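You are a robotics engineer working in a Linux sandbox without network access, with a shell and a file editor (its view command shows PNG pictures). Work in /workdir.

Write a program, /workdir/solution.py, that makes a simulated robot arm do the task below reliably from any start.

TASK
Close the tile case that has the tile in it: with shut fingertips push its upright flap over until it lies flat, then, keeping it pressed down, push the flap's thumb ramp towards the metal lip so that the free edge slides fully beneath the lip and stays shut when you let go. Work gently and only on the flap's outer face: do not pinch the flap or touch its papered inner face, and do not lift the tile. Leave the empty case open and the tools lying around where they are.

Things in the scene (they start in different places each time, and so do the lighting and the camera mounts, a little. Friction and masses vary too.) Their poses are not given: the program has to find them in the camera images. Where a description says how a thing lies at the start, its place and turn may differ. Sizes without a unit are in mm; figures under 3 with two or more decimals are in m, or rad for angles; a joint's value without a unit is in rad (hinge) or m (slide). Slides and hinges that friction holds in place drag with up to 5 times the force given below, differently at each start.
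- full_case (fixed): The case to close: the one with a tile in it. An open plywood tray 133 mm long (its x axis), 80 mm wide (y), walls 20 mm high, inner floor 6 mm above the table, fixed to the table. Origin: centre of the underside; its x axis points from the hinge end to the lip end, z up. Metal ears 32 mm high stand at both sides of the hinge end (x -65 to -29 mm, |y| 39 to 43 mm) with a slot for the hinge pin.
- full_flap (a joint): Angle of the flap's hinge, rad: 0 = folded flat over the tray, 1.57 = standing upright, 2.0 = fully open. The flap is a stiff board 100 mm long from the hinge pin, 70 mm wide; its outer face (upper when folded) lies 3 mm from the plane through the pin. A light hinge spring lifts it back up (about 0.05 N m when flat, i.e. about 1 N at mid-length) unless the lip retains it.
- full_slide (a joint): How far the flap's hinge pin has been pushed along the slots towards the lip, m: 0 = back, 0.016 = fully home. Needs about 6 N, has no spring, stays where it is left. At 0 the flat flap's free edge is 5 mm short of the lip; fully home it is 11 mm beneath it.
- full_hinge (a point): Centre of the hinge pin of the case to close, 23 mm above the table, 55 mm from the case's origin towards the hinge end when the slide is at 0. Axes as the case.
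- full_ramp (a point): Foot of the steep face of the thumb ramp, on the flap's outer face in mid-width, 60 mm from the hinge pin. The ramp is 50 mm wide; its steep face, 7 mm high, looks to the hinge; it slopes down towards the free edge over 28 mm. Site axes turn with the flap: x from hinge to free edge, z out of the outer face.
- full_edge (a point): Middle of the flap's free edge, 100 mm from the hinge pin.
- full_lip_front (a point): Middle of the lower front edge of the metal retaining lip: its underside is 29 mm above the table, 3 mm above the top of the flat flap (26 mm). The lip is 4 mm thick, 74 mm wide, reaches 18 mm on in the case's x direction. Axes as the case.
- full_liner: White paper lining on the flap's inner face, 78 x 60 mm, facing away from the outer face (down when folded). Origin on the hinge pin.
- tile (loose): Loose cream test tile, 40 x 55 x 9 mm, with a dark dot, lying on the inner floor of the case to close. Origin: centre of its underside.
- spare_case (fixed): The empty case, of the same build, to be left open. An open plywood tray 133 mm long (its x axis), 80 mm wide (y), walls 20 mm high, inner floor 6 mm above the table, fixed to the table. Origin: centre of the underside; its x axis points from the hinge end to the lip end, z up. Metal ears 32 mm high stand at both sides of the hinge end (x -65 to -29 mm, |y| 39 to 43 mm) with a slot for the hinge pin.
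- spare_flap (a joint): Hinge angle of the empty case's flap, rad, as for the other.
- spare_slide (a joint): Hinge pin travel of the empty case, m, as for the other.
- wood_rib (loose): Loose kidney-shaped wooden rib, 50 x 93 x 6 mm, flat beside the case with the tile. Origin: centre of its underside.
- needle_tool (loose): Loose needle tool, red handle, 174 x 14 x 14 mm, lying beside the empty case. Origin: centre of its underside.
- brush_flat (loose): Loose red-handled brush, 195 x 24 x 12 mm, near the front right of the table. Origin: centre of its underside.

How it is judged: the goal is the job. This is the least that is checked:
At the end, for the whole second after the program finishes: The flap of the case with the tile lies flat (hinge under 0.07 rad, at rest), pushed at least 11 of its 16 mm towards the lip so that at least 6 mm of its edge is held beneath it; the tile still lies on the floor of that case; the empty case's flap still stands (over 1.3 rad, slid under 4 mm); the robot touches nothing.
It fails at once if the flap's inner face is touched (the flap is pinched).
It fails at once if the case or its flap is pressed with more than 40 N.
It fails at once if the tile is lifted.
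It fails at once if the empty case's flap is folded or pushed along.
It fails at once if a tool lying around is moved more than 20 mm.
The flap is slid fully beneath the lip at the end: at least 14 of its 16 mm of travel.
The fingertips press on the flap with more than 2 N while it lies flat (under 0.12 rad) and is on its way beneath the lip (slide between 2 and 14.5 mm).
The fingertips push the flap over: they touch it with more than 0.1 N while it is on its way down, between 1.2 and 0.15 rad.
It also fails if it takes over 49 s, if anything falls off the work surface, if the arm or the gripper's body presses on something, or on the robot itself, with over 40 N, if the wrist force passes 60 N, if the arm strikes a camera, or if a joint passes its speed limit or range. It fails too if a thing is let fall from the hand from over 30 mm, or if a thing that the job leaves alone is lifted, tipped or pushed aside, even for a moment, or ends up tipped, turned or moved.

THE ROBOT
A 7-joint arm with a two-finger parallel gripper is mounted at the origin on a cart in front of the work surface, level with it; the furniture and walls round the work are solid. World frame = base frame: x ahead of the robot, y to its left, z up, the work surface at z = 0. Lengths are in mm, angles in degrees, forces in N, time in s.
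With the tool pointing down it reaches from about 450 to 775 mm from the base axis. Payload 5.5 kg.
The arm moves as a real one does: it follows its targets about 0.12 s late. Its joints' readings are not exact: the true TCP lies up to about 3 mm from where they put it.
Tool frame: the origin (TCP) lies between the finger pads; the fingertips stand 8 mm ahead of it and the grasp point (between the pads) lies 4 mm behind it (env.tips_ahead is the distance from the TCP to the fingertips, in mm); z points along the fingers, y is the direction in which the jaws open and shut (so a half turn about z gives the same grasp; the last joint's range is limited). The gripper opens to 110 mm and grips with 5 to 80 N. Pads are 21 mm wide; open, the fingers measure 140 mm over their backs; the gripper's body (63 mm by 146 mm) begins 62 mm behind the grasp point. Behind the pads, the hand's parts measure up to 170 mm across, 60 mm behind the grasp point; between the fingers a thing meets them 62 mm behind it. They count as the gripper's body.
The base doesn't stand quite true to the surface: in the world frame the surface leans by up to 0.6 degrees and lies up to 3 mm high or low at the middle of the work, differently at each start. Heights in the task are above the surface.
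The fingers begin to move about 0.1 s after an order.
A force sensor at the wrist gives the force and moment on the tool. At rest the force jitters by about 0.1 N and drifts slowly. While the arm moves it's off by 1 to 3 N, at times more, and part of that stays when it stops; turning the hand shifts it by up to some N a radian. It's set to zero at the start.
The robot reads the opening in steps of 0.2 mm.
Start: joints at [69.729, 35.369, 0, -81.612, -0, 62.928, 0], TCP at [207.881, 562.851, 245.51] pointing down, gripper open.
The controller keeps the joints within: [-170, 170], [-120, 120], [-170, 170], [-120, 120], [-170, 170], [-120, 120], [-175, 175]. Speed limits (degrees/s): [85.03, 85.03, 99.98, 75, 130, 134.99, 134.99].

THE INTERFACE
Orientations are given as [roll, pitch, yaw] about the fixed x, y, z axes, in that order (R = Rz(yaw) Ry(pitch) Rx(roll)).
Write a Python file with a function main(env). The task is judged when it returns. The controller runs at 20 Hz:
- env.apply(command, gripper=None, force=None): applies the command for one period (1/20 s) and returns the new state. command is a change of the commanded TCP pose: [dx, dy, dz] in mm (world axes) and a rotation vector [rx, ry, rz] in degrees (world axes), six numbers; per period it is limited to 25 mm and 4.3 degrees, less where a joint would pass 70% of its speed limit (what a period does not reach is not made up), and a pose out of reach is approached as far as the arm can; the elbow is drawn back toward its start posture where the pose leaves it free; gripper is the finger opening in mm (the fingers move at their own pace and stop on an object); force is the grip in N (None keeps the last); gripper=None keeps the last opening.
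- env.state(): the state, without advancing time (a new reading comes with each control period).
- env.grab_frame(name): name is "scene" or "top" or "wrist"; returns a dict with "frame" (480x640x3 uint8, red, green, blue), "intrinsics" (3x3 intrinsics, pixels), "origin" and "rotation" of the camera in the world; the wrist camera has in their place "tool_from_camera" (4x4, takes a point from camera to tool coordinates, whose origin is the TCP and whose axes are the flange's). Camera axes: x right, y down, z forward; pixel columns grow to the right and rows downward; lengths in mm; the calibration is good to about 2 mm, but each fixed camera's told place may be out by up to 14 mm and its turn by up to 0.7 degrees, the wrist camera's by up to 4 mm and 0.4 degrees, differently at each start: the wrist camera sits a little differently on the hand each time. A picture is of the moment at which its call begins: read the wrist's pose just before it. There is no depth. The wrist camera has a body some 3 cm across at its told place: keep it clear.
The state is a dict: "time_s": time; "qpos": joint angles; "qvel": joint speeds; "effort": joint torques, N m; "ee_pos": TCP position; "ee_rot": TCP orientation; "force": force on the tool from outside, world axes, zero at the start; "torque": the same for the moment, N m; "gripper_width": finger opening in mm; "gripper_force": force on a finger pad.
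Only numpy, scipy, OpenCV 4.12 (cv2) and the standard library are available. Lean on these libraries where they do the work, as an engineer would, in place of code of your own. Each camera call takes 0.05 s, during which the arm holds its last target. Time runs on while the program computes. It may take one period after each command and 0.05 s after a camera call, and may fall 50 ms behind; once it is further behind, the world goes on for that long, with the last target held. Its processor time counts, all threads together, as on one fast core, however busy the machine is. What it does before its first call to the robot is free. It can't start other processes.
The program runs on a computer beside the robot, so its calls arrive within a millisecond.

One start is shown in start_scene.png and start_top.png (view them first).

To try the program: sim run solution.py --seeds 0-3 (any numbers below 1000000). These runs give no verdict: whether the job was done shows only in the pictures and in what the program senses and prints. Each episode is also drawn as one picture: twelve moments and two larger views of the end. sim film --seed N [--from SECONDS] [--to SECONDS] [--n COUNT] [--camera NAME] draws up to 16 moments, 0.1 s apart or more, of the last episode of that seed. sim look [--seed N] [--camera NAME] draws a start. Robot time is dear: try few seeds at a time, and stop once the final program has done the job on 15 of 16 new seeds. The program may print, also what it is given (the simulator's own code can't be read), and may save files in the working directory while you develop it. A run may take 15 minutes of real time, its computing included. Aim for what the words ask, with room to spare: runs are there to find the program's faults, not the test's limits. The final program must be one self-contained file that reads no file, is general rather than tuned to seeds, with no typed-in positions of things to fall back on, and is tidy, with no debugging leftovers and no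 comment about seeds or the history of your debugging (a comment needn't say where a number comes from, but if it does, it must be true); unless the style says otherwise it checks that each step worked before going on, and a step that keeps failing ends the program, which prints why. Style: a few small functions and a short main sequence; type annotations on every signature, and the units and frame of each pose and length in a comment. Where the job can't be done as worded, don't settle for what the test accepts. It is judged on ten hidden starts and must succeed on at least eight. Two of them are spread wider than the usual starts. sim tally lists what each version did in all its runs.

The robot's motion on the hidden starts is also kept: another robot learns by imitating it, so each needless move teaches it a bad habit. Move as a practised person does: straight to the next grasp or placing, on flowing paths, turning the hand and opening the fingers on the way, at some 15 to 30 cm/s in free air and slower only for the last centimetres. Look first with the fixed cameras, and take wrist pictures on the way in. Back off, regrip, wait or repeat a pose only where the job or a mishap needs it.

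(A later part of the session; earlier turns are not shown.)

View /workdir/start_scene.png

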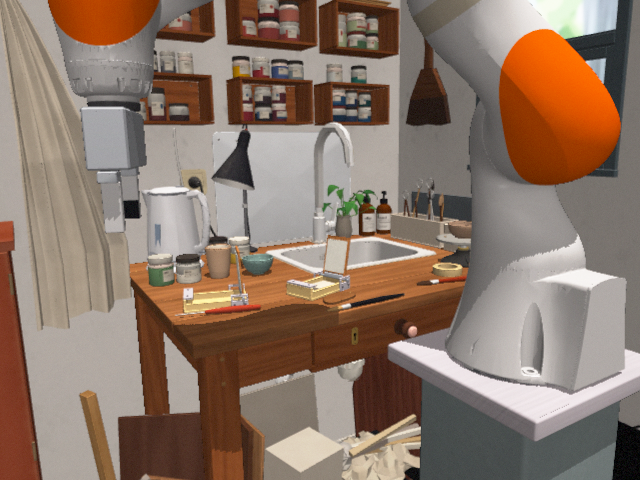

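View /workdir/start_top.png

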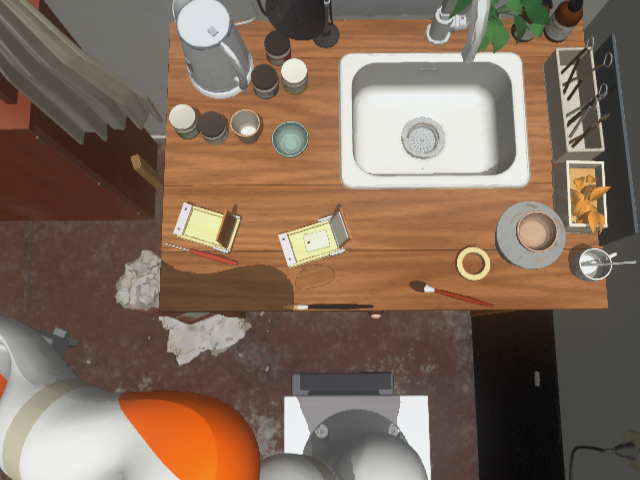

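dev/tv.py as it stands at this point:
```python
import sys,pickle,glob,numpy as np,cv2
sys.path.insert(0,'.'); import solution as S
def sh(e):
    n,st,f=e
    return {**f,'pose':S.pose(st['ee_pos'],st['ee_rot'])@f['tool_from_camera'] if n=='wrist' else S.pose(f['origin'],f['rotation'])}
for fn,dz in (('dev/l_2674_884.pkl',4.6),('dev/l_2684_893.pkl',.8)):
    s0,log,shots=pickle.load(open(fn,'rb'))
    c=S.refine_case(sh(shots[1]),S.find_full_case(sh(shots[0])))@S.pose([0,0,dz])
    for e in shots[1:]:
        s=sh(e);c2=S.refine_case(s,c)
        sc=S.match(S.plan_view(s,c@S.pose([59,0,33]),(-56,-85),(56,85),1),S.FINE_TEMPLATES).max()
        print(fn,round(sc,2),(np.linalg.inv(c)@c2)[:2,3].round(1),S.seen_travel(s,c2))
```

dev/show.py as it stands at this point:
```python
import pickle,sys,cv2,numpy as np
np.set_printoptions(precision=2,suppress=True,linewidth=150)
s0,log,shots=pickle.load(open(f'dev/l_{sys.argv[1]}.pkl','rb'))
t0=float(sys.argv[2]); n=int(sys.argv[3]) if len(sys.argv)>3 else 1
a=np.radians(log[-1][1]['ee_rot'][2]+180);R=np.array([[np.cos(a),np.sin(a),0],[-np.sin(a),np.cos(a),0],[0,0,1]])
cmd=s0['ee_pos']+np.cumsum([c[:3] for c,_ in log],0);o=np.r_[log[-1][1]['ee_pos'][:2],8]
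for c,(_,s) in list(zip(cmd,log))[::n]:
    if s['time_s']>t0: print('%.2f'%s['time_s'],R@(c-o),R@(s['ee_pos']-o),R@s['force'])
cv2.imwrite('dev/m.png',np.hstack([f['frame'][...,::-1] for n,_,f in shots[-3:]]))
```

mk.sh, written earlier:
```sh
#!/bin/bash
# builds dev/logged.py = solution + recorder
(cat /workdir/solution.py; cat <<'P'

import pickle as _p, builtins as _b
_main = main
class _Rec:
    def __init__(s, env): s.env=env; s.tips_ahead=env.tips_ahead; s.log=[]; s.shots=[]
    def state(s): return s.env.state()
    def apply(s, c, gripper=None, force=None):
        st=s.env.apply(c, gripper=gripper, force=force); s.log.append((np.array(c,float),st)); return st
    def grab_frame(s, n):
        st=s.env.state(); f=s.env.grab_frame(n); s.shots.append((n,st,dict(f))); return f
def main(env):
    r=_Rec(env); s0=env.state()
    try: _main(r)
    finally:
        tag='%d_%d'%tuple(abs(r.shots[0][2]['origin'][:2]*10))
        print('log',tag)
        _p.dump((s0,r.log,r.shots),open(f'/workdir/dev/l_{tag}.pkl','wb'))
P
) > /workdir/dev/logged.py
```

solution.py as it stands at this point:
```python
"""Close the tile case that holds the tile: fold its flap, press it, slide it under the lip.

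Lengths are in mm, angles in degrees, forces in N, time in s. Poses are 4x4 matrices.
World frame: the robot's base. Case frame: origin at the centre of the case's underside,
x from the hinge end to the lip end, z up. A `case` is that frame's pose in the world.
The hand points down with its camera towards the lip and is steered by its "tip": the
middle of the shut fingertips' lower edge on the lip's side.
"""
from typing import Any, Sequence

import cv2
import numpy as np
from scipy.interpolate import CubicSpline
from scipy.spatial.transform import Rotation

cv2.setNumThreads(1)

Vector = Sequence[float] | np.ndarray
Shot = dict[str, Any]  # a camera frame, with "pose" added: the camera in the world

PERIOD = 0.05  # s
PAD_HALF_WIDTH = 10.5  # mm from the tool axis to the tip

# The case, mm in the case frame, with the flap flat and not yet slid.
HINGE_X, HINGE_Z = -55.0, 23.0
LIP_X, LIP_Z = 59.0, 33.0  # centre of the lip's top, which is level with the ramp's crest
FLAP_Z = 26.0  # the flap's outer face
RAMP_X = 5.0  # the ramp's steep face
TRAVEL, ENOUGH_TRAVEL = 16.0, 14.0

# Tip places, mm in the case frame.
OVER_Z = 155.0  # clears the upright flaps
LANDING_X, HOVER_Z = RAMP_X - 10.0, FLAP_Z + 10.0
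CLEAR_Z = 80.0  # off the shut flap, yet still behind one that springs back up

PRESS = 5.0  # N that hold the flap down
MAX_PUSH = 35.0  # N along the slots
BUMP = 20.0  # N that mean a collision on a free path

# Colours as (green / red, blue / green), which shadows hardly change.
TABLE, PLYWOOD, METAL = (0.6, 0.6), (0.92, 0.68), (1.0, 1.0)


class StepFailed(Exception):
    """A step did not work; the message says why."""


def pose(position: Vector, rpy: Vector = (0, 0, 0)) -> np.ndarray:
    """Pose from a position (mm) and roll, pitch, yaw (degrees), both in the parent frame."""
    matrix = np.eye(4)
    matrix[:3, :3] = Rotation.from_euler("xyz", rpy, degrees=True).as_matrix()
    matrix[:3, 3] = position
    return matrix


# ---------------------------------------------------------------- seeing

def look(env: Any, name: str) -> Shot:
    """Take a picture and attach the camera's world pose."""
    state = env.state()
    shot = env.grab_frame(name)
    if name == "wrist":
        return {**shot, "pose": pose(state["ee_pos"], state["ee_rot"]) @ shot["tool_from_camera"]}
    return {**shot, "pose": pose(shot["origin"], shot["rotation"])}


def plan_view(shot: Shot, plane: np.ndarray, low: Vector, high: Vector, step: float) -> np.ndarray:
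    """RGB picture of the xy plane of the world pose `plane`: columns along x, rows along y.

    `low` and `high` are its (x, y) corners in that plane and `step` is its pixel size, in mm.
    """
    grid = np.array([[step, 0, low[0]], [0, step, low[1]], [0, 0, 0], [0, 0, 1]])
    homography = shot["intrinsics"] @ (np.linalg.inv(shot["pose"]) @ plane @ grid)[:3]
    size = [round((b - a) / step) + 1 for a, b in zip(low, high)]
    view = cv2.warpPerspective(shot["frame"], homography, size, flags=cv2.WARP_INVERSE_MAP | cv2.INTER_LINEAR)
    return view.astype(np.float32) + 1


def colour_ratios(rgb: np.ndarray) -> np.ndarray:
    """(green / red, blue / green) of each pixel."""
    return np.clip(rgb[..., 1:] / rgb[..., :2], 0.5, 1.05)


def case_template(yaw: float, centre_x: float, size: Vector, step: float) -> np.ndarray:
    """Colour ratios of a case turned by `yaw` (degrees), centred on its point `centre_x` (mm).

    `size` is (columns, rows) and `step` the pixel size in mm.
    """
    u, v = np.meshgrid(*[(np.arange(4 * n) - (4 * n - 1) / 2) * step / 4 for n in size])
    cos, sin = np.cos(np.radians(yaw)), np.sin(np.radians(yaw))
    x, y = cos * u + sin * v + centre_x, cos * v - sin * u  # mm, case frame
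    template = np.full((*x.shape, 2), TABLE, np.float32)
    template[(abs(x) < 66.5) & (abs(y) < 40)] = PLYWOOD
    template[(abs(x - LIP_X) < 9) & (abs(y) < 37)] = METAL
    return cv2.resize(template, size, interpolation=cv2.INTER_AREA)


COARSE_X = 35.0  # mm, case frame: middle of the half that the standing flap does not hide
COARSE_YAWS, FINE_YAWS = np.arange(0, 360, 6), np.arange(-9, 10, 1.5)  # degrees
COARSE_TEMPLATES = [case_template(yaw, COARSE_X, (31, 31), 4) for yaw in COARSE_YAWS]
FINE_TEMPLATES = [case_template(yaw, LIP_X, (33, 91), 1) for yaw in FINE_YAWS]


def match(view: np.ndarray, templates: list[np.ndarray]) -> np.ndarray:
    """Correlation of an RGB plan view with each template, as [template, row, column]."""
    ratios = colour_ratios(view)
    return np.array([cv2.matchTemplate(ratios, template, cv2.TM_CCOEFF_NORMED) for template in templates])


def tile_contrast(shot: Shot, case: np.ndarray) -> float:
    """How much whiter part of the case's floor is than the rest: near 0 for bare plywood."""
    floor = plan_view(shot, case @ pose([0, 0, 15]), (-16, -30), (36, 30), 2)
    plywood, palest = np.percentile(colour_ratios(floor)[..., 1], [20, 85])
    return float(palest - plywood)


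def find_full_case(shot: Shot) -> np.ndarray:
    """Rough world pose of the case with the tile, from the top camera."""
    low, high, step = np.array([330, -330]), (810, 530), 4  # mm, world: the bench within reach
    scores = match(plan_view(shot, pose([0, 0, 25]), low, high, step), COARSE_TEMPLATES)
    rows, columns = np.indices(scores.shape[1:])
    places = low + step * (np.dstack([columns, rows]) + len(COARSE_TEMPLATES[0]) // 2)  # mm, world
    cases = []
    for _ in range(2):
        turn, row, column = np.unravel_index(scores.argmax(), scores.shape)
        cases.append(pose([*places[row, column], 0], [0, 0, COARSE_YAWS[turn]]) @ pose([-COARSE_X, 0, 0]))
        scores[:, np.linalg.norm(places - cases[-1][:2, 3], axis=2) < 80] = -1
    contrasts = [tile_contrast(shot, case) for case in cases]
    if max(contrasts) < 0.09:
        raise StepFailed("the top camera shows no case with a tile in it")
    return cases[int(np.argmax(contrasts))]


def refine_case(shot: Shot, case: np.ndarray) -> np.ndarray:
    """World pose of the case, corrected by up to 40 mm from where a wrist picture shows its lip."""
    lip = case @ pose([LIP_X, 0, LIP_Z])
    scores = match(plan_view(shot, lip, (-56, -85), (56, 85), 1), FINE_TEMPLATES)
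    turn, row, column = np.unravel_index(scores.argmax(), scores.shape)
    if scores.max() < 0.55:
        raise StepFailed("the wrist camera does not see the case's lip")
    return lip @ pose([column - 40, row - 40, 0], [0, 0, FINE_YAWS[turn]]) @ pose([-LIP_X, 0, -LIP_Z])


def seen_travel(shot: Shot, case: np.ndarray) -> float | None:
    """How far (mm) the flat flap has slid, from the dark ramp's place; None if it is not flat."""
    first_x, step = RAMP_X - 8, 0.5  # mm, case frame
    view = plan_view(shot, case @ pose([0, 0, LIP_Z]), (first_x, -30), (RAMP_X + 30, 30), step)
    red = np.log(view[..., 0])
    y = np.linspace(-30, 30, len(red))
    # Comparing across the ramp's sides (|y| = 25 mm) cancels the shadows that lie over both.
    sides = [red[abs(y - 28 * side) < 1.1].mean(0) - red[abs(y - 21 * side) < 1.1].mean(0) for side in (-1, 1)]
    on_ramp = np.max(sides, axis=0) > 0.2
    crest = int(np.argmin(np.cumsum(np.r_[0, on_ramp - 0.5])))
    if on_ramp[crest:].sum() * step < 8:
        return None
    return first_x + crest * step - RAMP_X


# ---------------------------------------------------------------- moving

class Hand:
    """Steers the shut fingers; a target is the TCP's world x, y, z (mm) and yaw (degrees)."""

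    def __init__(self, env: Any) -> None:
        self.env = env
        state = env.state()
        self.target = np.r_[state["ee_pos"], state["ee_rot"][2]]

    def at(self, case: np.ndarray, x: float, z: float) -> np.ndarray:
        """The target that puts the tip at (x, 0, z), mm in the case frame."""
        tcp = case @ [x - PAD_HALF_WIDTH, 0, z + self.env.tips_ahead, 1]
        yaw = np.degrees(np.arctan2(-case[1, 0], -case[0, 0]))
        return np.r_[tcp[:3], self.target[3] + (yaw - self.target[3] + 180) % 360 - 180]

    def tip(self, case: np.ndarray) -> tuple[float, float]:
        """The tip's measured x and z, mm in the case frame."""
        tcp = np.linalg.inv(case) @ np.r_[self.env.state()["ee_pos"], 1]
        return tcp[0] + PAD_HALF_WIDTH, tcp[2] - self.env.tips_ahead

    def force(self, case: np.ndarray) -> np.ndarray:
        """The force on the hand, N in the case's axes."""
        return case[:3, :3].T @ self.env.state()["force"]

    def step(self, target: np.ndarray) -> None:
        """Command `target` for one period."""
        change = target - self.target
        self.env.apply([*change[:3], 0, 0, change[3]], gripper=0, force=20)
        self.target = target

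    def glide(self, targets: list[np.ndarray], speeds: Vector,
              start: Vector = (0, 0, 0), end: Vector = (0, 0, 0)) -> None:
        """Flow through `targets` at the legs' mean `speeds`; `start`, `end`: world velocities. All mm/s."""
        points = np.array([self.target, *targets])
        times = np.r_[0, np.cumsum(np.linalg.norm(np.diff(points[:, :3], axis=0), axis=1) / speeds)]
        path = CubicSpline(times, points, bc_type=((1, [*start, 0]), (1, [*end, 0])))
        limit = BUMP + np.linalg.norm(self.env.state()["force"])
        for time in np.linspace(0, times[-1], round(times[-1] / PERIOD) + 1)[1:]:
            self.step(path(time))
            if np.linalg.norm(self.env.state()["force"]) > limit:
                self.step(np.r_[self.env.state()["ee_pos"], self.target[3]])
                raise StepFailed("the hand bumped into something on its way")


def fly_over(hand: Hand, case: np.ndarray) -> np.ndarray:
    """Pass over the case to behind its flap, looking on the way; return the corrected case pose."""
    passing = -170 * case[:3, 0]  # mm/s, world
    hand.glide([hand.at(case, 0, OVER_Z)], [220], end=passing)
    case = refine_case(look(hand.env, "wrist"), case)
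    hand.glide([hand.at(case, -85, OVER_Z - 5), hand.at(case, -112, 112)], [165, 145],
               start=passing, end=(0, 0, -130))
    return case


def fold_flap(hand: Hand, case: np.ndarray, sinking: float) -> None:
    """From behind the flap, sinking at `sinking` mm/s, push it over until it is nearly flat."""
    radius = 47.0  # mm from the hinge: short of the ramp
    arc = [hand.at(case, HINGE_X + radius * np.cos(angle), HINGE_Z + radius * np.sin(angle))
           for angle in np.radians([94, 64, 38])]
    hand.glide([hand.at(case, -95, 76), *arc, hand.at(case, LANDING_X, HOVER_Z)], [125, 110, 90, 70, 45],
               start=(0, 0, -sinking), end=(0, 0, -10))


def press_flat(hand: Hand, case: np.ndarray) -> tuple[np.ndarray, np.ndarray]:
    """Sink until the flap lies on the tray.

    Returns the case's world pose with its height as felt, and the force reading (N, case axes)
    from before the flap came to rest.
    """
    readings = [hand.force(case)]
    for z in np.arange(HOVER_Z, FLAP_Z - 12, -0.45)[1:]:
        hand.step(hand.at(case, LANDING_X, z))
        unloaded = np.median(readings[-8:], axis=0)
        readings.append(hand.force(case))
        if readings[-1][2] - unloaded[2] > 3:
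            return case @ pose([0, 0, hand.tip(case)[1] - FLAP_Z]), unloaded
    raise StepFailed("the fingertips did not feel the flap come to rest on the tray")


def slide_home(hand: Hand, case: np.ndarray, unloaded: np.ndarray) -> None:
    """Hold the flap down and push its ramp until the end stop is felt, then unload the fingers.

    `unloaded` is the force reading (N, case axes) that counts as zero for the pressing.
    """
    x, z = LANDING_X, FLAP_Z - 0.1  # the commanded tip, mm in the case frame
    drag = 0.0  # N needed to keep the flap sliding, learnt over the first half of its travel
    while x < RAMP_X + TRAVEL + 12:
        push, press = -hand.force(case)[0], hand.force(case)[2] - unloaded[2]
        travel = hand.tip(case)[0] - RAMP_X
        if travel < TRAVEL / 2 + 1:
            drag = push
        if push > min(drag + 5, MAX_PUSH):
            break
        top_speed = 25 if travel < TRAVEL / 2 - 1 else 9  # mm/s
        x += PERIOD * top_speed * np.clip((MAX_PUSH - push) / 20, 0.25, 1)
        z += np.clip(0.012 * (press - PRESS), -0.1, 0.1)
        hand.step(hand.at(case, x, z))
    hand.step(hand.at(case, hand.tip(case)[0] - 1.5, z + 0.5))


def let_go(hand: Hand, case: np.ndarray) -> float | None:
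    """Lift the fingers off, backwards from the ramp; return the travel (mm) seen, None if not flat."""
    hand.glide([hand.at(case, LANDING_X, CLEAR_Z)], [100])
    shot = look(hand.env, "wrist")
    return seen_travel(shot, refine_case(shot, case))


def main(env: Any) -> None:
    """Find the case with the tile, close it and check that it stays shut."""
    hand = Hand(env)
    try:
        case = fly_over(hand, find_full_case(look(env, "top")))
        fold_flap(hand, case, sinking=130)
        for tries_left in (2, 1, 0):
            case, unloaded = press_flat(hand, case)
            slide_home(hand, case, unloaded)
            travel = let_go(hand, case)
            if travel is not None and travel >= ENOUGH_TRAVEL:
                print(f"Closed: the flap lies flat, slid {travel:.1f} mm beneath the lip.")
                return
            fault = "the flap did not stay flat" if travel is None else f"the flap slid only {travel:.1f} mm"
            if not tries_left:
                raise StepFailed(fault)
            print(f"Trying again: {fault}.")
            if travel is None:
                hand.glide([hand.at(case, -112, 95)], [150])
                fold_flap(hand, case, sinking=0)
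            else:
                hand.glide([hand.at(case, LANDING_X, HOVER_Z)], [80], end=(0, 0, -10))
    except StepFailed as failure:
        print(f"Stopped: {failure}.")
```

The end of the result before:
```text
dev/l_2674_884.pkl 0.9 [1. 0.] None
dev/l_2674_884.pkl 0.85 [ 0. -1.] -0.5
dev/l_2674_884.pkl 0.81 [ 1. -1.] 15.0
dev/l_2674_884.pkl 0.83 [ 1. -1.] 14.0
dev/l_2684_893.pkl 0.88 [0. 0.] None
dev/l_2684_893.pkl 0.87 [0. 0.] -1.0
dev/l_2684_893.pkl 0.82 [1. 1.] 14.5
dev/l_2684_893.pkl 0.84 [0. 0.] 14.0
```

```bash
cd /workdir; cat >> dev/tv.py <<'E'
rows=[]
for fn,dz in (('dev/l_2674_884.pkl',4.6),('dev/l_2684_893.pkl',.8)):
    s0,log,shots=pickle.load(open(fn,'rb'))
    c=S.refine_case(sh(shots[1]),S.find_full_case(sh(shots[0])))@S.pose([0,0,dz]);r=[]
    for e in shots[2:]:
        s=sh(e);c2=S.refine_case(s,c)
        v=(S.plan_view(s,c2@S.pose([0,0,33]),(-5,-45),(75,45),.125)-1).astype(np.uint8)[...,::-1].copy()
        for x in(5,21,50,68): v[::6,(x+5)*8]=(0,255,0)
        r.append(v)
    rows.append(np.hstack(r))
cv2.imwrite('dev/m.png',np.vstack(rows))
E
python3 dev/tv.py >/dev/null
```

View /workdir/dev/m.png

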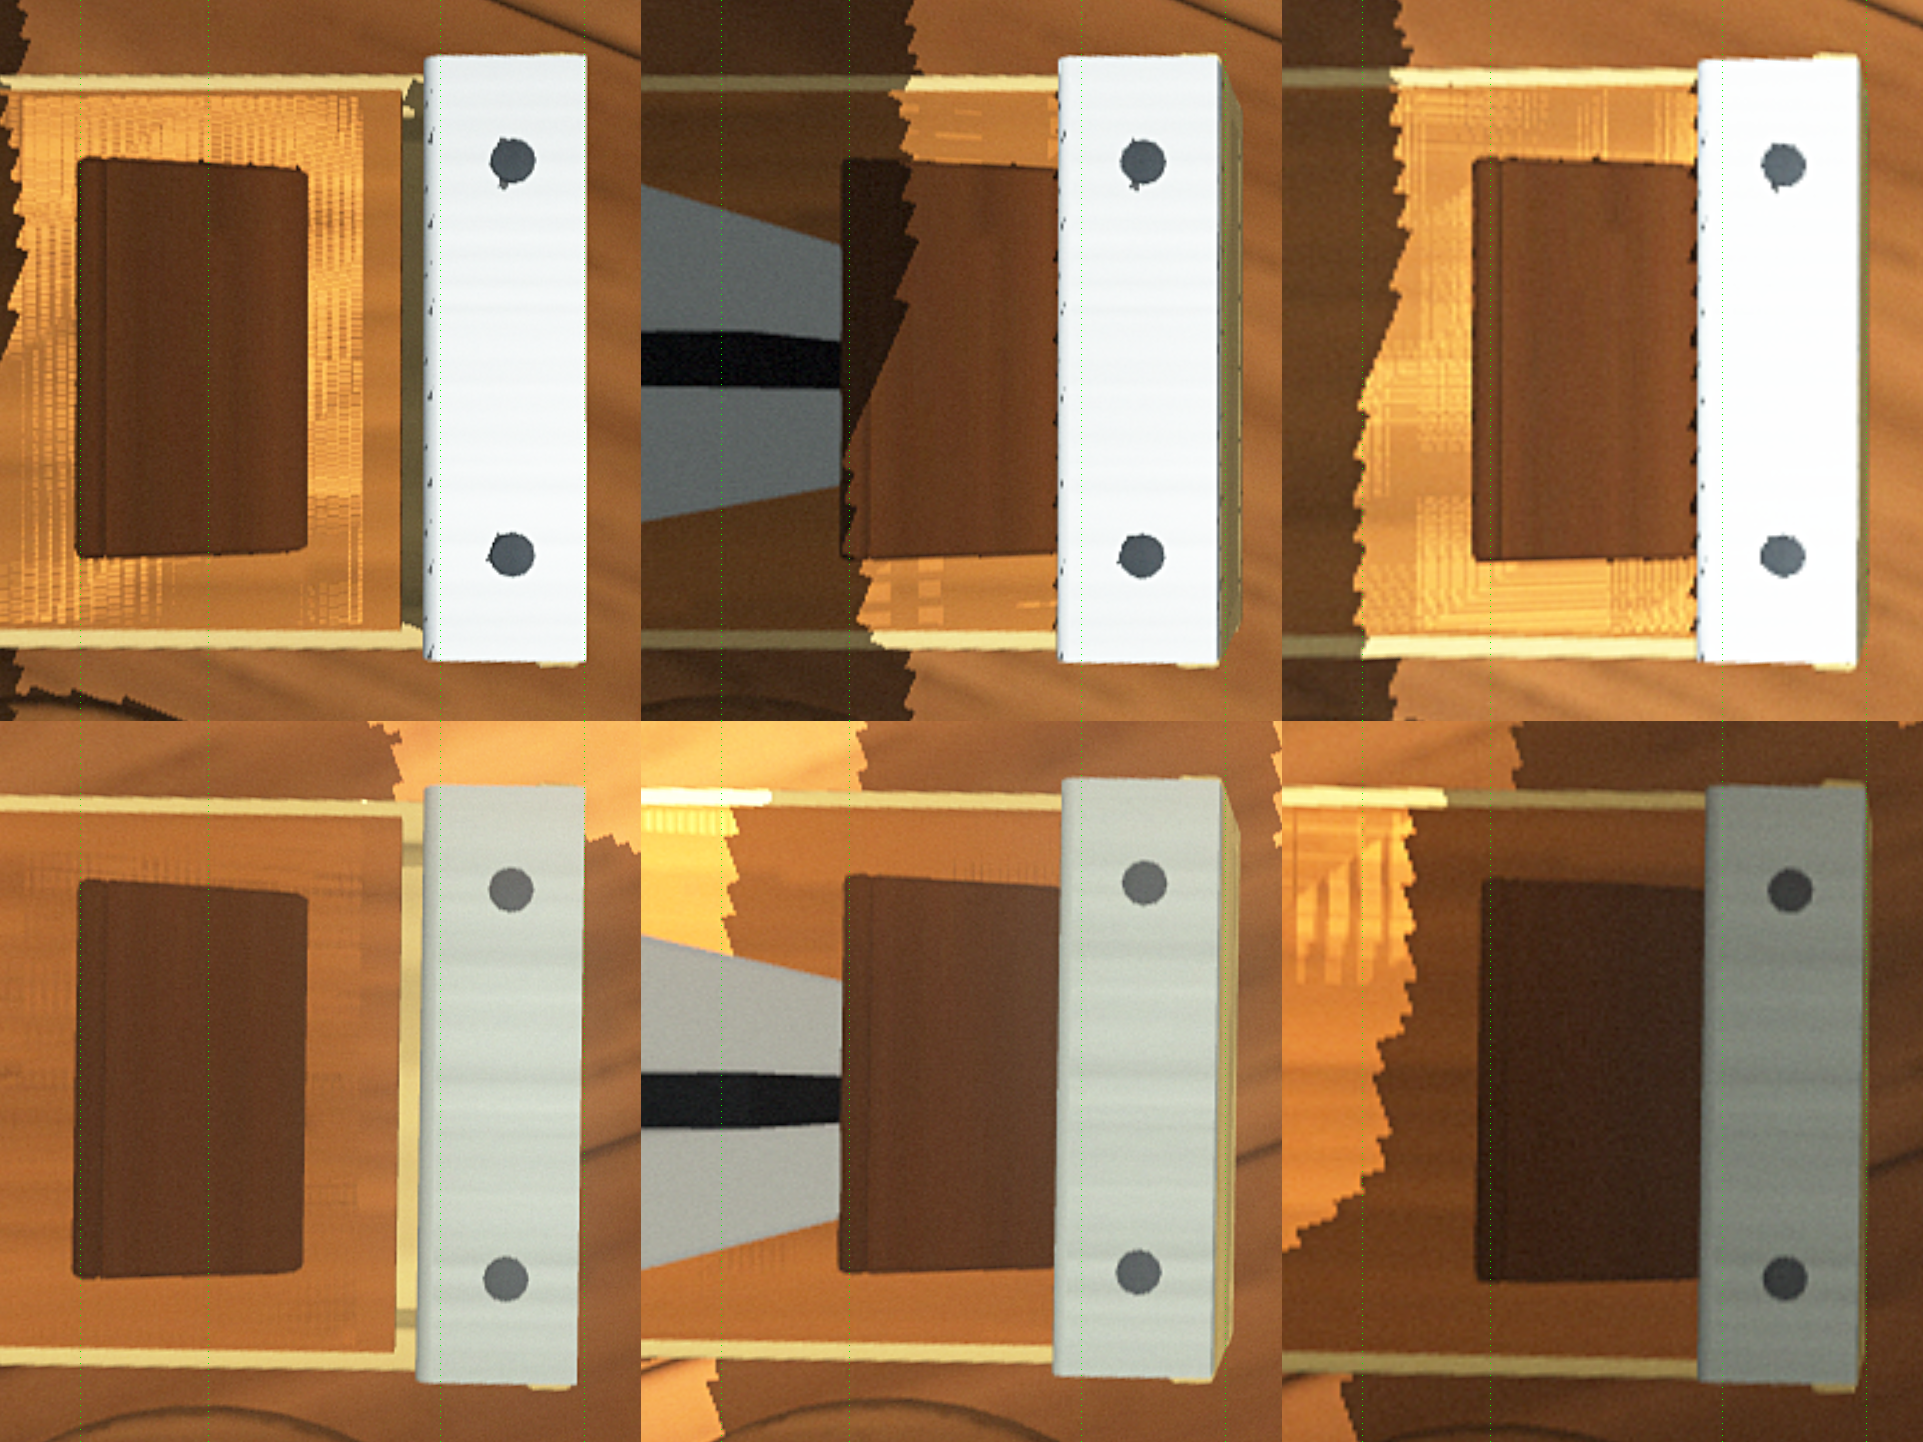

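```bash
cd /workdir; python3 - <<'E'
s=open('solution.py').read()
a=s.index('def seen_travel'); b=s.index('# ---------------------------------------------------------------- moving')
s=s[:a]+'''def onset(flags: np.ndarray) -> int:
    """Index at which a noisy row of flags best turns from False to True."""
    return int(np.argmin(np.cumsum(np.r_[0, flags - 0.5])))


def seen_travel(shot: Shot, case: np.ndarray) -> float | None:
    """How far (mm) the flat flap has slid, from its dark ramp's gap to the lip; None if not flat."""
    step = 0.5  # mm
    view = plan_view(shot, case @ pose([0, 0, LIP_Z]), (RAMP_X - 8, -30), (LIP_X, 30), step)
    nose = onset(np.median(colour_ratios(view)[..., 1], axis=0) > 0.85)
    red = np.log(view[:, :nose, 0])
    y = np.linspace(-30, 30, len(red))  # mm, case frame
    # Comparing across the ramp's sides (|y| = 25 mm) cancels the shadows that lie over both.
    sides = [red[abs(y - 28 * side) < 1.1].mean(0) - red[abs(y - 21 * side) < 1.1].mean(0) for side in (-1, 1)]
    gap = (nose - onset(np.max(sides, axis=0) > 0.2)) * step
    travel = TRAVEL + HOME_GAP - gap
    return travel if 5 < travel < TRAVEL + 4 else None


'''+s[b:]
s=s.replace("LIP_X, LIP_Z = 59.0, 33.0","LIP_X, LIP_Z = 58.0, 33.0").replace("(abs(x - LIP_X) < 9)","(abs(x - LIP_X) < 10)")
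s=s.replace("TRAVEL, ENOUGH_TRAVEL = 16.0, 14.0\n","TRAVEL, ENOUGH_TRAVEL = 16.0, 14.5\nHOME_GAP = 28.0  # seen between the ramp's crest and the lip's rounded nose when the flap is home\n")
open('solution.py','w').write(s)
E
python3 dev/tv.py; dev/mk.sh; rm dev/l_*; sim run dev/logged.py --seeds 2-5
cat > dev/sum.py <<'E'
import sys,pickle,glob,os,numpy as np,cv2
sys.path.insert(0,'.'); import solution as S
import matplotlib; matplotlib.use('Agg'); import matplotlib.pyplot as plt
E
python3 -c "import matplotlib"
```

```text
dev/l_2674_884.pkl 0.93 [1. 0.] None
dev/l_2674_884.pkl 0.88 [ 0. -1.] None
dev/l_2674_884.pkl 0.84 [ 1. -1.] 16.5
dev/l_2674_884.pkl 0.86 [ 1. -1.] 16.0
dev/l_2684_893.pkl 0.91 [0.  1.5] None
dev/l_2684_893.pkl 0.88 [0. 0.] None
dev/l_2684_893.pkl 0.85 [1. 0.] 16.5
dev/l_2684_893.pkl 0.86 [0. 0.] 15.5
seed 2: ran (18.34 s, 0.09 s of it while the program computed)
  peaks (forces smoothed over 0.04 s; joint_speed as a share of its limit): {'wrist_N': 21.53, 'joint_speed': 0.34}
  printed:
    Trying again: the flap slid only 13.5 mm.
    Trying again: the flap slid only 14.0 mm.
    Stopped: the flap slid only 14.0 mm.
    log 2478_673
seed 3: ran (10.49 s, 0.09 s of it while the program computed)
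  peaks (forces smoothed over 0.04 s; joint_speed as a share of its limit): {'wrist_N': 21.67, 'joint_speed': 0.4}
  printed:
    Closed: the flap lies flat, slid 16.0 mm beneath the lip.
    log 2506_732
seed 4: ran (16.34 s, 0.09 s of it while the program computed)
  peaks (forces smoothed over 0.04 s; joint_speed as a share of its limit): {'wrist_N': 22.39, 'joint_speed': 0.34}
  printed:
    Trying again: the flap slid only 11.5 mm.
    Trying again: the flap slid only 11.5 mm.
    Stopped: the flap slid only 11.5 mm.
    log 2689_880
seed 5: ran (10.34 s, 0.09 s of it while the program computed)
  peaks (forces smoothed over 0.04 s; joint_speed as a share of its limit): {'wrist_N': 17.87, 'joint_speed': 0.41}
  printed:
    Closed: the flap lies flat, slid 16.0 mm beneath the lip.
    log 2380_722
seed 2 drawn, picture: /workdir/pics/film_21_2.png
seed 3 drawn, picture: /workdir/pics/film_21_3.png
seed 4 drawn, picture: /workdir/pics/film_21_4.png
seed 5 drawn, picture: /workdir/pics/film_21_5.png
4 run
Traceback (most recent call last):
  File "<string>", line 1, in <module>
    import matplotlib
ModuleNotFoundError: No module named 'matplotlib'
```

```bash
cd /workdir; cat > dev/sum.py <<'E'
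import sys,pickle,glob,os,numpy as np,cv2
sys.path.insert(0,'.'); import solution as S
def sh(e):
    n,st,f=e
    return {**f,'pose':S.pose(st['ee_pos'],st['ee_rot'])@f['tool_from_camera'] if n=='wrist' else S.pose(f['origin'],f['rotation'])}
rows=[]
for fn in (['dev/l_%s.pkl'%a for a in sys.argv[1:]] or sorted(glob.glob('dev/l_*'))):
    s0,log,shots=pickle.load(open(fn,'rb'))
    c0=S.find_full_case(sh(shots[0])); c=S.refine_case(sh(shots[1]),c0); ci=np.linalg.inv(c)
    t=np.array([s['time_s'] for _,s in log]);p=np.array([(ci@np.r_[s['ee_pos'],1])[:3]+[10.5,0,-8] for _,s in log]);F=np.array([ci[:3,:3]@s['force'] for _,s in log])
    m=p[:,2]<40
    im=np.full((240,400,3),255,np.uint8)
    for f in range(0,41,10): cv2.line(im,(0,220-f*5),(400,220-f*5),(200,)*3)
    for x in(5,21): cv2.line(im,((x+10)*10,0),((x+10)*10,240),(200,)*3)
    for v,col in((-F[m,0],(0,0,255)),(F[m,2],(255,0,0))):
        cv2.polylines(im,[np.c_[(p[m,0]+10)*10,220-5*v].astype(np.int32)],False,col,1,cv2.LINE_AA)
    cv2.putText(im,fn[6:-4],(5,14),0,.5,(0,0,0))
    print(fn[6:-4],'case',c[:2,3].round(),'yaw %.0f'%np.degrees(np.arctan2(c[1,0],c[0,0])),'corr',(np.linalg.inv(c0)@c)[:2,3].round(),'zmin %.1f xmax %.1f Fx %.1f Fz %.1f..%.1f'%(p[:,2].min(),p[m,0].max(),-F[:,0].min(),F[:,2].min(),F[:,2].max()),'T %.1f'%t[-1],'tile %.2f'%S.tile_contrast(sh(shots[0]),c0))
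    rows.append(np.hstack([im,shots[-1][2]['frame'][90:330,200:440,::-1]]))
while len(rows)%3: rows.append(rows[0]*0)
cv2.imwrite('dev/m.png',np.vstack([np.hstack(rows[i:i+3]) for i in range(0,len(rows),3)]))
E
python3 dev/sum.py
```

View /workdir/dev/m.png

```text
2380_722 case [487. -61.] yaw 79 corr [ 5. -8.] zmin 23.7 xmax 16.8 Fx 18.0 Fz -2.0..17.2 T 9.0 tile 0.24
2478_673 case [492. 269.] yaw 70 corr [-11.   9.] zmin 26.9 xmax 23.1 Fx 18.5 Fz -2.0..22.9 T 17.0 tile 0.20
2506_732 case [480.  21.] yaw 93 corr [10. -2.] zmin 23.6 xmax 20.1 Fx 21.8 Fz -1.9..11.3 T 9.1 tile 0.23
2689_880 case [477. 250.] yaw 70 corr [  5. -13.] zmin 29.1 xmax 18.6 Fx 18.8 Fz -2.2..23.1 T 15.0 tile 0.19
```

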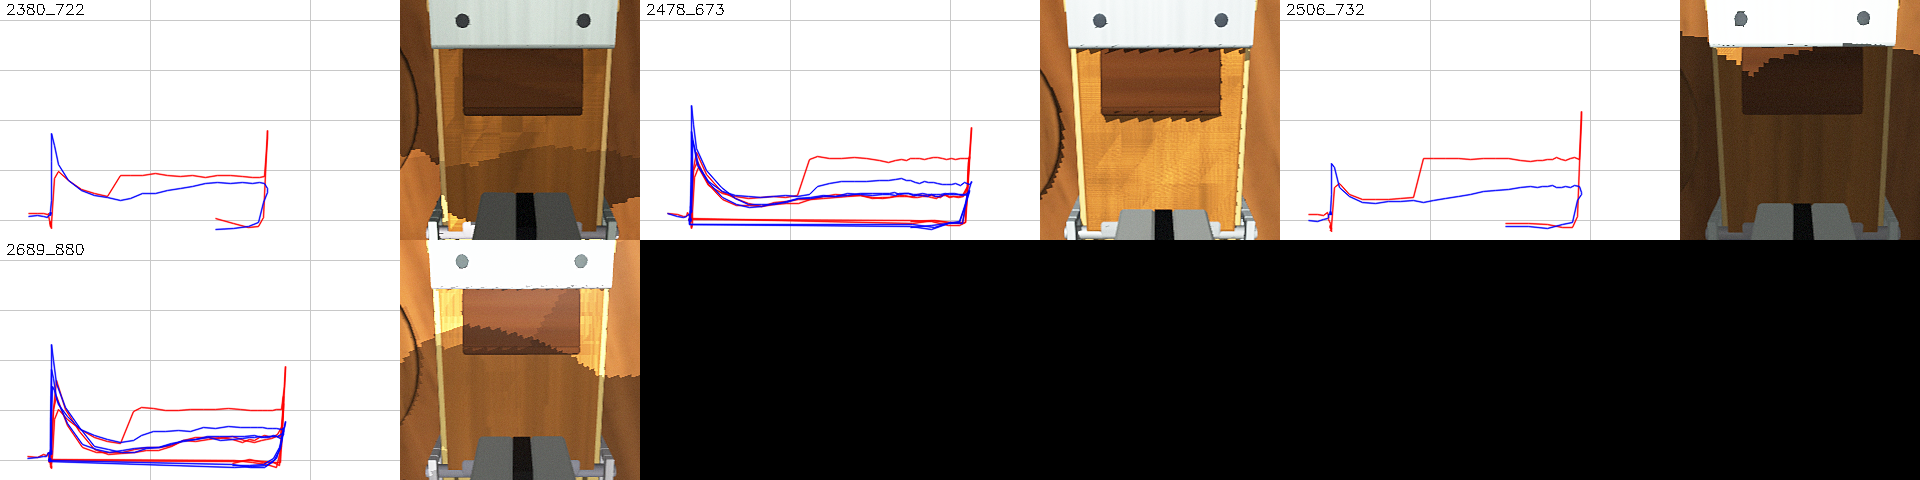

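```bash
cd /workdir; cat > dev/tv2.py <<'E'
import sys,pickle,glob,numpy as np,cv2
sys.path.insert(0,'.'); import solution as S
def sh(e):
    n,st,f=e
    return {**f,'pose':S.pose(st['ee_pos'],st['ee_rot'])@f['tool_from_camera'] if n=='wrist' else S.pose(f['origin'],f['rotation'])}
rows=[]
for fn in sorted(glob.glob('dev/l_*')):
    s0,log,shots=pickle.load(open(fn,'rb'))
    c=S.refine_case(sh(shots[1]),S.find_full_case(sh(shots[0])))
    c[2,3]=min(s['ee_pos'][2] for _,s in log)-34
    s=sh(shots[2]);c2=S.refine_case(s,c)
    v=S.plan_view(s,c2@S.pose([0,0,33]),(-5,-35),(60,35),.25)
    g=v[...,1]/v[...,0];b=v[...,2]/v[...,1];br=v[...,2]/v[...,0]
    for nm,sl in(('ramp',np.s_[60:220,120:190]),('flap',np.s_[60:220,10:70])): print(fn,nm,[np.percentile(a[sl],[10,50,90]).round(2).tolist() for a in(g,b,br)])
    rows.append(np.hstack([v[...,::-1]]+[np.dstack([a]*3) for a in((g-.4)*700,(b-.2)*400,(br-.1)*600)]).clip(0,255).astype(np.uint8))
cv2.imwrite('dev/m.png',np.vstack(rows))
E
python3 dev/tv2.py; python3 dev/show.py 2689_880 5.2 2>/dev/null | head -24; python3 dev/tv2.py >/dev/null
```

View /workdir/dev/m.png

```text
dev/l_2380_722.pkl ramp [[0.54, 0.57, 0.6], [0.44, 0.51, 0.57], [0.25, 0.29, 0.33]]
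dev/l_2380_722.pkl flap [[0.59, 0.61, 0.62], [0.37, 0.41, 0.45], [0.22, 0.25, 0.27]]
dev/l_2478_673.pkl ramp [[0.54, 0.56, 0.57], [0.47, 0.51, 0.55], [0.26, 0.28, 0.31]]
dev/l_2478_673.pkl flap [[0.67, 0.71, 0.75], [0.4, 0.42, 0.43], [0.28, 0.3, 0.32]]
dev/l_2506_732.pkl ramp [[0.57, 0.62, 0.66], [0.5, 0.6, 0.7], [0.3, 0.37, 0.43]]
dev/l_2506_732.pkl flap [[0.63, 0.65, 0.68], [0.44, 0.5, 0.56], [0.29, 0.33, 0.37]]
dev/l_2689_880.pkl ramp [[0.59, 0.61, 0.64], [0.61, 0.65, 0.7], [0.37, 0.4, 0.44]]
dev/l_2689_880.pkl flap [[0.61, 0.63, 0.64], [0.45, 0.48, 0.51], [0.28, 0.3, 0.32]]
5.24 [-2.29  0.14 30.15] [-2.14  0.1  31.17] [1.64 0.03 1.17]
5.29 [-2.29  0.14 29.7 ] [-2.14  0.11 30.72] [1.51 0.16 1.83]
5.34 [-2.29  0.14 29.25] [-2.14  0.11 30.27] [1.2  0.24 1.49]
5.39 [-2.29  0.14 28.8 ] [-2.15  0.11 29.82] [1.57 0.75 2.11]
5.44 [-2.29  0.14 28.35] [-2.13  0.1  29.41] [0.81 1.15 8.7 ]
5.49 [-1.04  0.14 29.34] [-2.07  0.05 29.12] [-0.85  1.51 14.74]
5.54 [ 0.21  0.14 29.44] [-1.86  0.14 29.17] [-8.07  1.21 13.82]
5.59 [ 1.46  0.14 29.53] [-1.47  0.14 29.3 ] [-10.02   0.34  11.1 ]
5.64 [ 2.71  0.14 29.59] [-0.51  0.14 29.41] [-8.2   0.31  8.74]
5.69 [ 3.96  0.14 29.62] [ 0.8   0.1  29.51] [-6.02 -0.24  6.09]
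5.74 [ 5.21  0.14 29.61] [ 2.18  0.09 29.58] [-4.42 -0.53  4.87]
5.79 [ 6.46  0.14 29.6 ] [ 3.51  0.1  29.61] [-3.63  0.04  4.09]
5.84 [ 7.71  0.14 29.57] [ 4.81  0.1  29.62] [-3.29  0.    3.57]
5.89 [ 8.96  0.14 29.54] [ 6.06  0.12 29.61] [-9.62  0.44  3.87]
5.94 [10.21  0.14 29.51] [ 6.89  0.16 29.5 ] [-10.42  -0.64   4.98]
5.99 [11.46  0.14 29.49] [ 8.02  0.15 29.46] [-10.32  -0.47   5.74]
6.04 [12.71  0.14 29.48] [ 9.27  0.14 29.44] [-9.88 -0.51  5.67]
6.09 [13.96  0.14 29.48] [10.52  0.14 29.43] [-9.83 -0.34  5.96]
6.14 [15.21  0.14 29.47] [11.77  0.15 29.42] [-10.05  -0.24   5.65]
6.19 [16.46  0.14 29.46] [13.03  0.16 29.42] [-10.08   0.32   6.44]
6.24 [17.71  0.14 29.47] [14.28  0.16 29.41] [-10.06   0.15   6.37]
6.29 [18.96  0.14 29.47] [15.52  0.16 29.41] [-10.23   0.39   6.6 ]
6.34 [19.41  0.14 29.47] [16.76  0.17 29.41] [-10.     0.32   6.48]
6.39 [19.86  0.14 29.47] [17.74  0.17 29.41] [-9.94  0.05  6.57]
```

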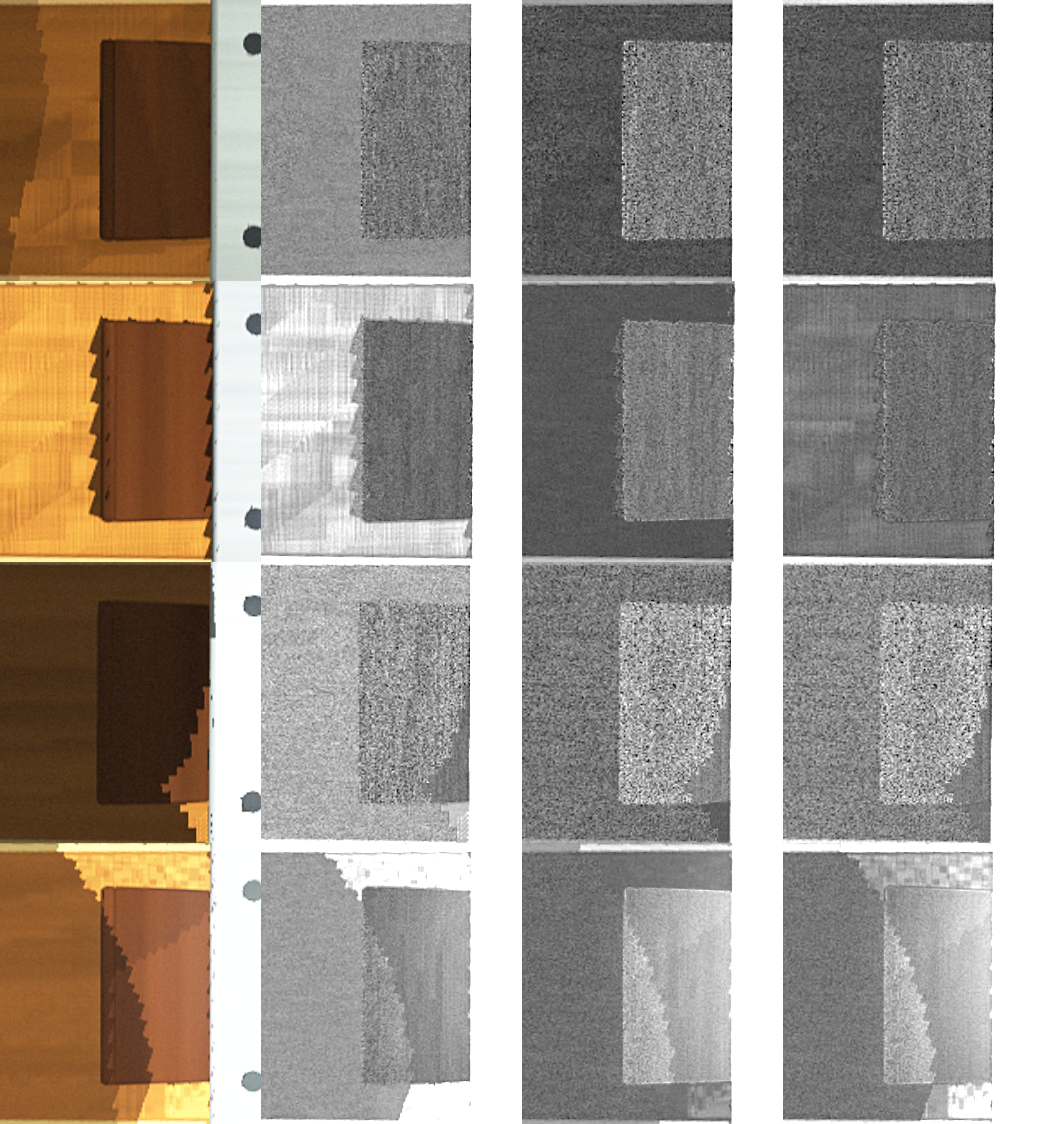

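```bash
cd /workdir; python3 - <<'E'
s=open('solution.py').read()
a=s.index('def onset'); b=s.index('# ---------------------------------------------------------------- moving')
s=s[:a]+'''def steepest_rise(profile: np.ndarray, width: int) -> tuple[int, float]:
    """Index and size of the greatest upward step between stretches of `width` samples."""
    rises = np.convolve(profile, np.repeat([1, -1], width) / width, "valid")
    return int(rises.argmax()) + width, float(rises.max())


def seen_travel(shot: Shot, case: np.ndarray) -> float | None:
    """How far (mm) the flap has slid, from the gap between ramp and lip; None if it is not flat."""
    step = 0.5  # mm
    view = plan_view(shot, case @ pose([0, 0, LIP_Z]), (RAMP_X - 8, -22), (LIP_X, 22), step)
    blueness = view[..., 2].mean(0) / view[..., 1].mean(0)  # rises from flap to ramp to lip
    nose, _ = steepest_rise(blueness, 6)
    crest, rise = steepest_rise(blueness[:max(nose - 36, 12)], 6)
    travel = TRAVEL + HOME_GAP - (nose - crest) * step
    tray_hidden = blueness[:crest].mean() < 0.58
    return travel if tray_hidden and rise > 0.03 and 5 < travel < TRAVEL + 4 else None


'''+s[b:]
s=s.replace("RAMP_X - 10.0, FLAP_Z + 10.0","RAMP_X - 12.0, FLAP_Z + 10.0")
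s=s.replace('''FLAP_Z - 12, -0.45)[1:]''','''FLAP_Z - 12, -8 * PERIOD)[1:]''').replace("end=(0, 0, -10)","end=(0, 0, -8)")
s=s.replace('''> 3:
            return case @ pose([0, 0, hand.tip(case)[1] - FLAP_Z]), unloaded
''','''> 2.5:
            case = case @ pose([0, 0, hand.tip(case)[1] - FLAP_Z])
            hand.step(hand.at(case, LANDING_X, FLAP_Z + 0.8))  # brakes the lagging arm
            return case, unloaded
''')
a=s.index("    x, z = LANDING_X, FLAP_Z - 0.1"); b=s.index("        z += np.clip(0.012")
s=s[:a]+'''    x, z = LANDING_X, FLAP_Z  # the commanded tip, mm in the case frame
    speed = 0.0  # mm/s
    drag = 0.0  # N needed to keep the flap sliding, learnt over the first part of its travel
    while x < RAMP_X + TRAVEL + 12:
        push, press = -hand.force(case)[0], hand.force(case)[2] - unloaded[2]
        travel = hand.tip(case)[0] - RAMP_X  # mm, as uncertain as the case's pose
        if travel < 7:
            drag = push
        if push > min(drag + 5, MAX_PUSH):
            break
        top_speed = 25 if travel < 5 else 9
        speed = min(speed + 5, top_speed * np.clip((MAX_PUSH - push) / 20, 0.25, 1))
        x += PERIOD * speed
'''+s[b:]
open('solution.py','w').write(s)
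E
cat > dev/tv.py <<'E'
import sys,pickle,glob,numpy as np,cv2
sys.path.insert(0,'.'); import solution as S
def sh(e):
    n,st,f=e
    return {**f,'pose':S.pose(st['ee_pos'],st['ee_rot'])@f['tool_from_camera'] if n=='wrist' else S.pose(f['origin'],f['rotation'])}
for fn in sorted(glob.glob('dev/l_*')):
    s0,log,shots=pickle.load(open(fn,'rb'))
    c=S.refine_case(sh(shots[1]),S.find_full_case(sh(shots[0])));c[2,3]=min(s['ee_pos'][2] for _,s in log)-34
    for e in shots[1:3]:
        s=sh(e);c2=S.refine_case(s,c)
        sc=S.match(S.plan_view(s,c@S.pose([59,0,33]),(-56,-85),(56,85),1),S.FINE_TEMPLATES).max()
        v=S.plan_view(s,c2@S.pose([0,0,33]),(-3,-22),(58,22),.5);b=v[...,2].mean(0)/v[...,1].mean(0)
        n,_=S.steepest_rise(b,6);cr,r=S.steepest_rise(b[:max(n-36,12)],6)
        print(fn[6:-4],'score %.2f rise %.3f base %.2f'%(sc,r,b[:cr].mean()),S.seen_travel(s,c2),end=' | ')
    print()
E
python3 dev/tv.py; mkdir -p dev/old; mv dev/l_* dev/old; dev/mk.sh; sim run dev/logged.py --seeds 6-11 | grep -v drawn; python3 dev/sum.py; python3 dev/tv.py
```

View /workdir/dev/m.png

```text
2380_722 score 0.95 rise 0.004 base 0.79 None | 2380_722 score 0.87 rise 0.132 base 0.41 16.5 | 
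2478_673 score 0.93 rise 0.003 base 0.89 None | 2478_673 score 0.86 rise 0.084 base 0.42 16.0 | 
2506_732 score 0.94 rise 0.005 base 0.81 None | 2506_732 score 0.87 rise 0.121 base 0.50 16.0 | 
2689_880 score 0.93 rise 0.018 base 0.81 None | 2689_880 score 0.86 rise 0.127 base 0.48 17.0 | 
seed 6: ran (9.48 s, 0.08 s of it while the program computed)
  peaks (forces smoothed over 0.04 s; joint_speed as a share of its limit): {'wrist_N': 19.36, 'joint_speed': 0.36}
  printed:
    Closed: the flap lies flat, slid 16.5 mm beneath the lip.
    log 2521_651
seed 7: ran (10.24 s, 0.09 s of it while the program computed)
  peaks (forces smoothed over 0.04 s; joint_speed as a share of its limit): {'wrist_N': 18.95, 'joint_speed': 0.38}
  printed:
    Closed: the flap lies flat, slid 16.0 mm beneath the lip.
    log 2498_820
seed 8: ran (9.89 s, 0.09 s of it while the program computed)
  peaks (forces smoothed over 0.04 s; joint_speed as a share of its limit): {'wrist_N': 19.82, 'joint_speed': 0.4}
  printed:
    Closed: the flap lies flat, slid 16.5 mm beneath the lip.
    log 2414_881
seed 9: ran (10.64 s, 0.09 s of it while the program computed)
  peaks (forces smoothed over 0.04 s; joint_speed as a share of its limit): {'wrist_N': 21.9, 'joint_speed': 0.39}
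  printed:
    Closed: the flap lies flat, slid 16.5 mm beneath the lip.
    log 2499_890
seed 10: ran (9.73 s, 0.08 s of it while the program computed)
  peaks (forces smoothed over 0.04 s; joint_speed as a share of its limit): {'wrist_N': 20.88, 'joint_speed': 0.35}
  printed:
    Closed: the flap lies flat, slid 16.5 mm beneath the lip.
    log 2606_705
seed 11: ran (10.68 s, 0.08 s of it while the program computed)
  peaks (forces smoothed over 0.04 s; joint_speed as a share of its limit): {'wrist_N': 18.97, 'joint_speed': 0.35}
  printed:
    Closed: the flap lies flat, slid 16.5 mm beneath the lip.
    log 2289_872
6 run
2289_872 case [554. 223.] yaw 68 corr [  6. -22.] zmin 23.6 xmax 23.4 Fx 17.8 Fz -1.9..14.7 T 9.3 tile 0.22
2414_881 case [476. 254.] yaw 102 corr [6. 0.] zmin 26.2 xmax 21.2 Fx 20.4 Fz -1.6..10.4 T 8.5 tile 0.26
2498_820 case [493.  91.] yaw 78 corr [-1.  2.] zmin 27.5 xmax 20.1 Fx 18.7 Fz -1.8..14.2 T 8.9 tile 0.22
2499_890 case [523.  66.] yaw 102 corr [-0. 10.] zmin 25.5 xmax 19.3 Fx 20.8 Fz -1.7..14.4 T 9.3 tile 0.24
2521_651 case [504. 250.] yaw 84 corr [ 3. -5.] zmin 29.1 xmax 20.3 Fx 18.5 Fz -1.1..12.8 T 8.1 tile 0.25
2606_705 case [488. 243.] yaw 74 corr [-6.  1.] zmin 28.7 xmax 21.5 Fx 19.8 Fz -1.4..11.0 T 8.4 tile 0.19
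2289_872 score 0.94 rise 0.001 base 0.90 None | 2289_872 score 0.87 rise 0.057 base 0.44 16.5 | 
2414_881 score 0.95 rise 0.056 base 0.78 None | 2414_881 score 0.86 rise 0.082 base 0.42 16.5 | 
2498_820 score 0.94 rise 0.008 base 0.82 None | 2498_820 score 0.85 rise 0.103 base 0.48 16.0 | 
2499_890 score 0.96 rise 0.007 base 0.80 None | 2499_890 score 0.88 rise 0.153 base 0.43 16.5 | 
2521_651 score 0.94 rise 0.004 base 0.83 None | 2521_651 score 0.87 rise 0.043 base 0.45 16.5 | 
2606_705 score 0.93 rise 0.003 base 0.80 None | 2606_705 score 0.86 rise 0.142 base 0.47 16.5 |
```

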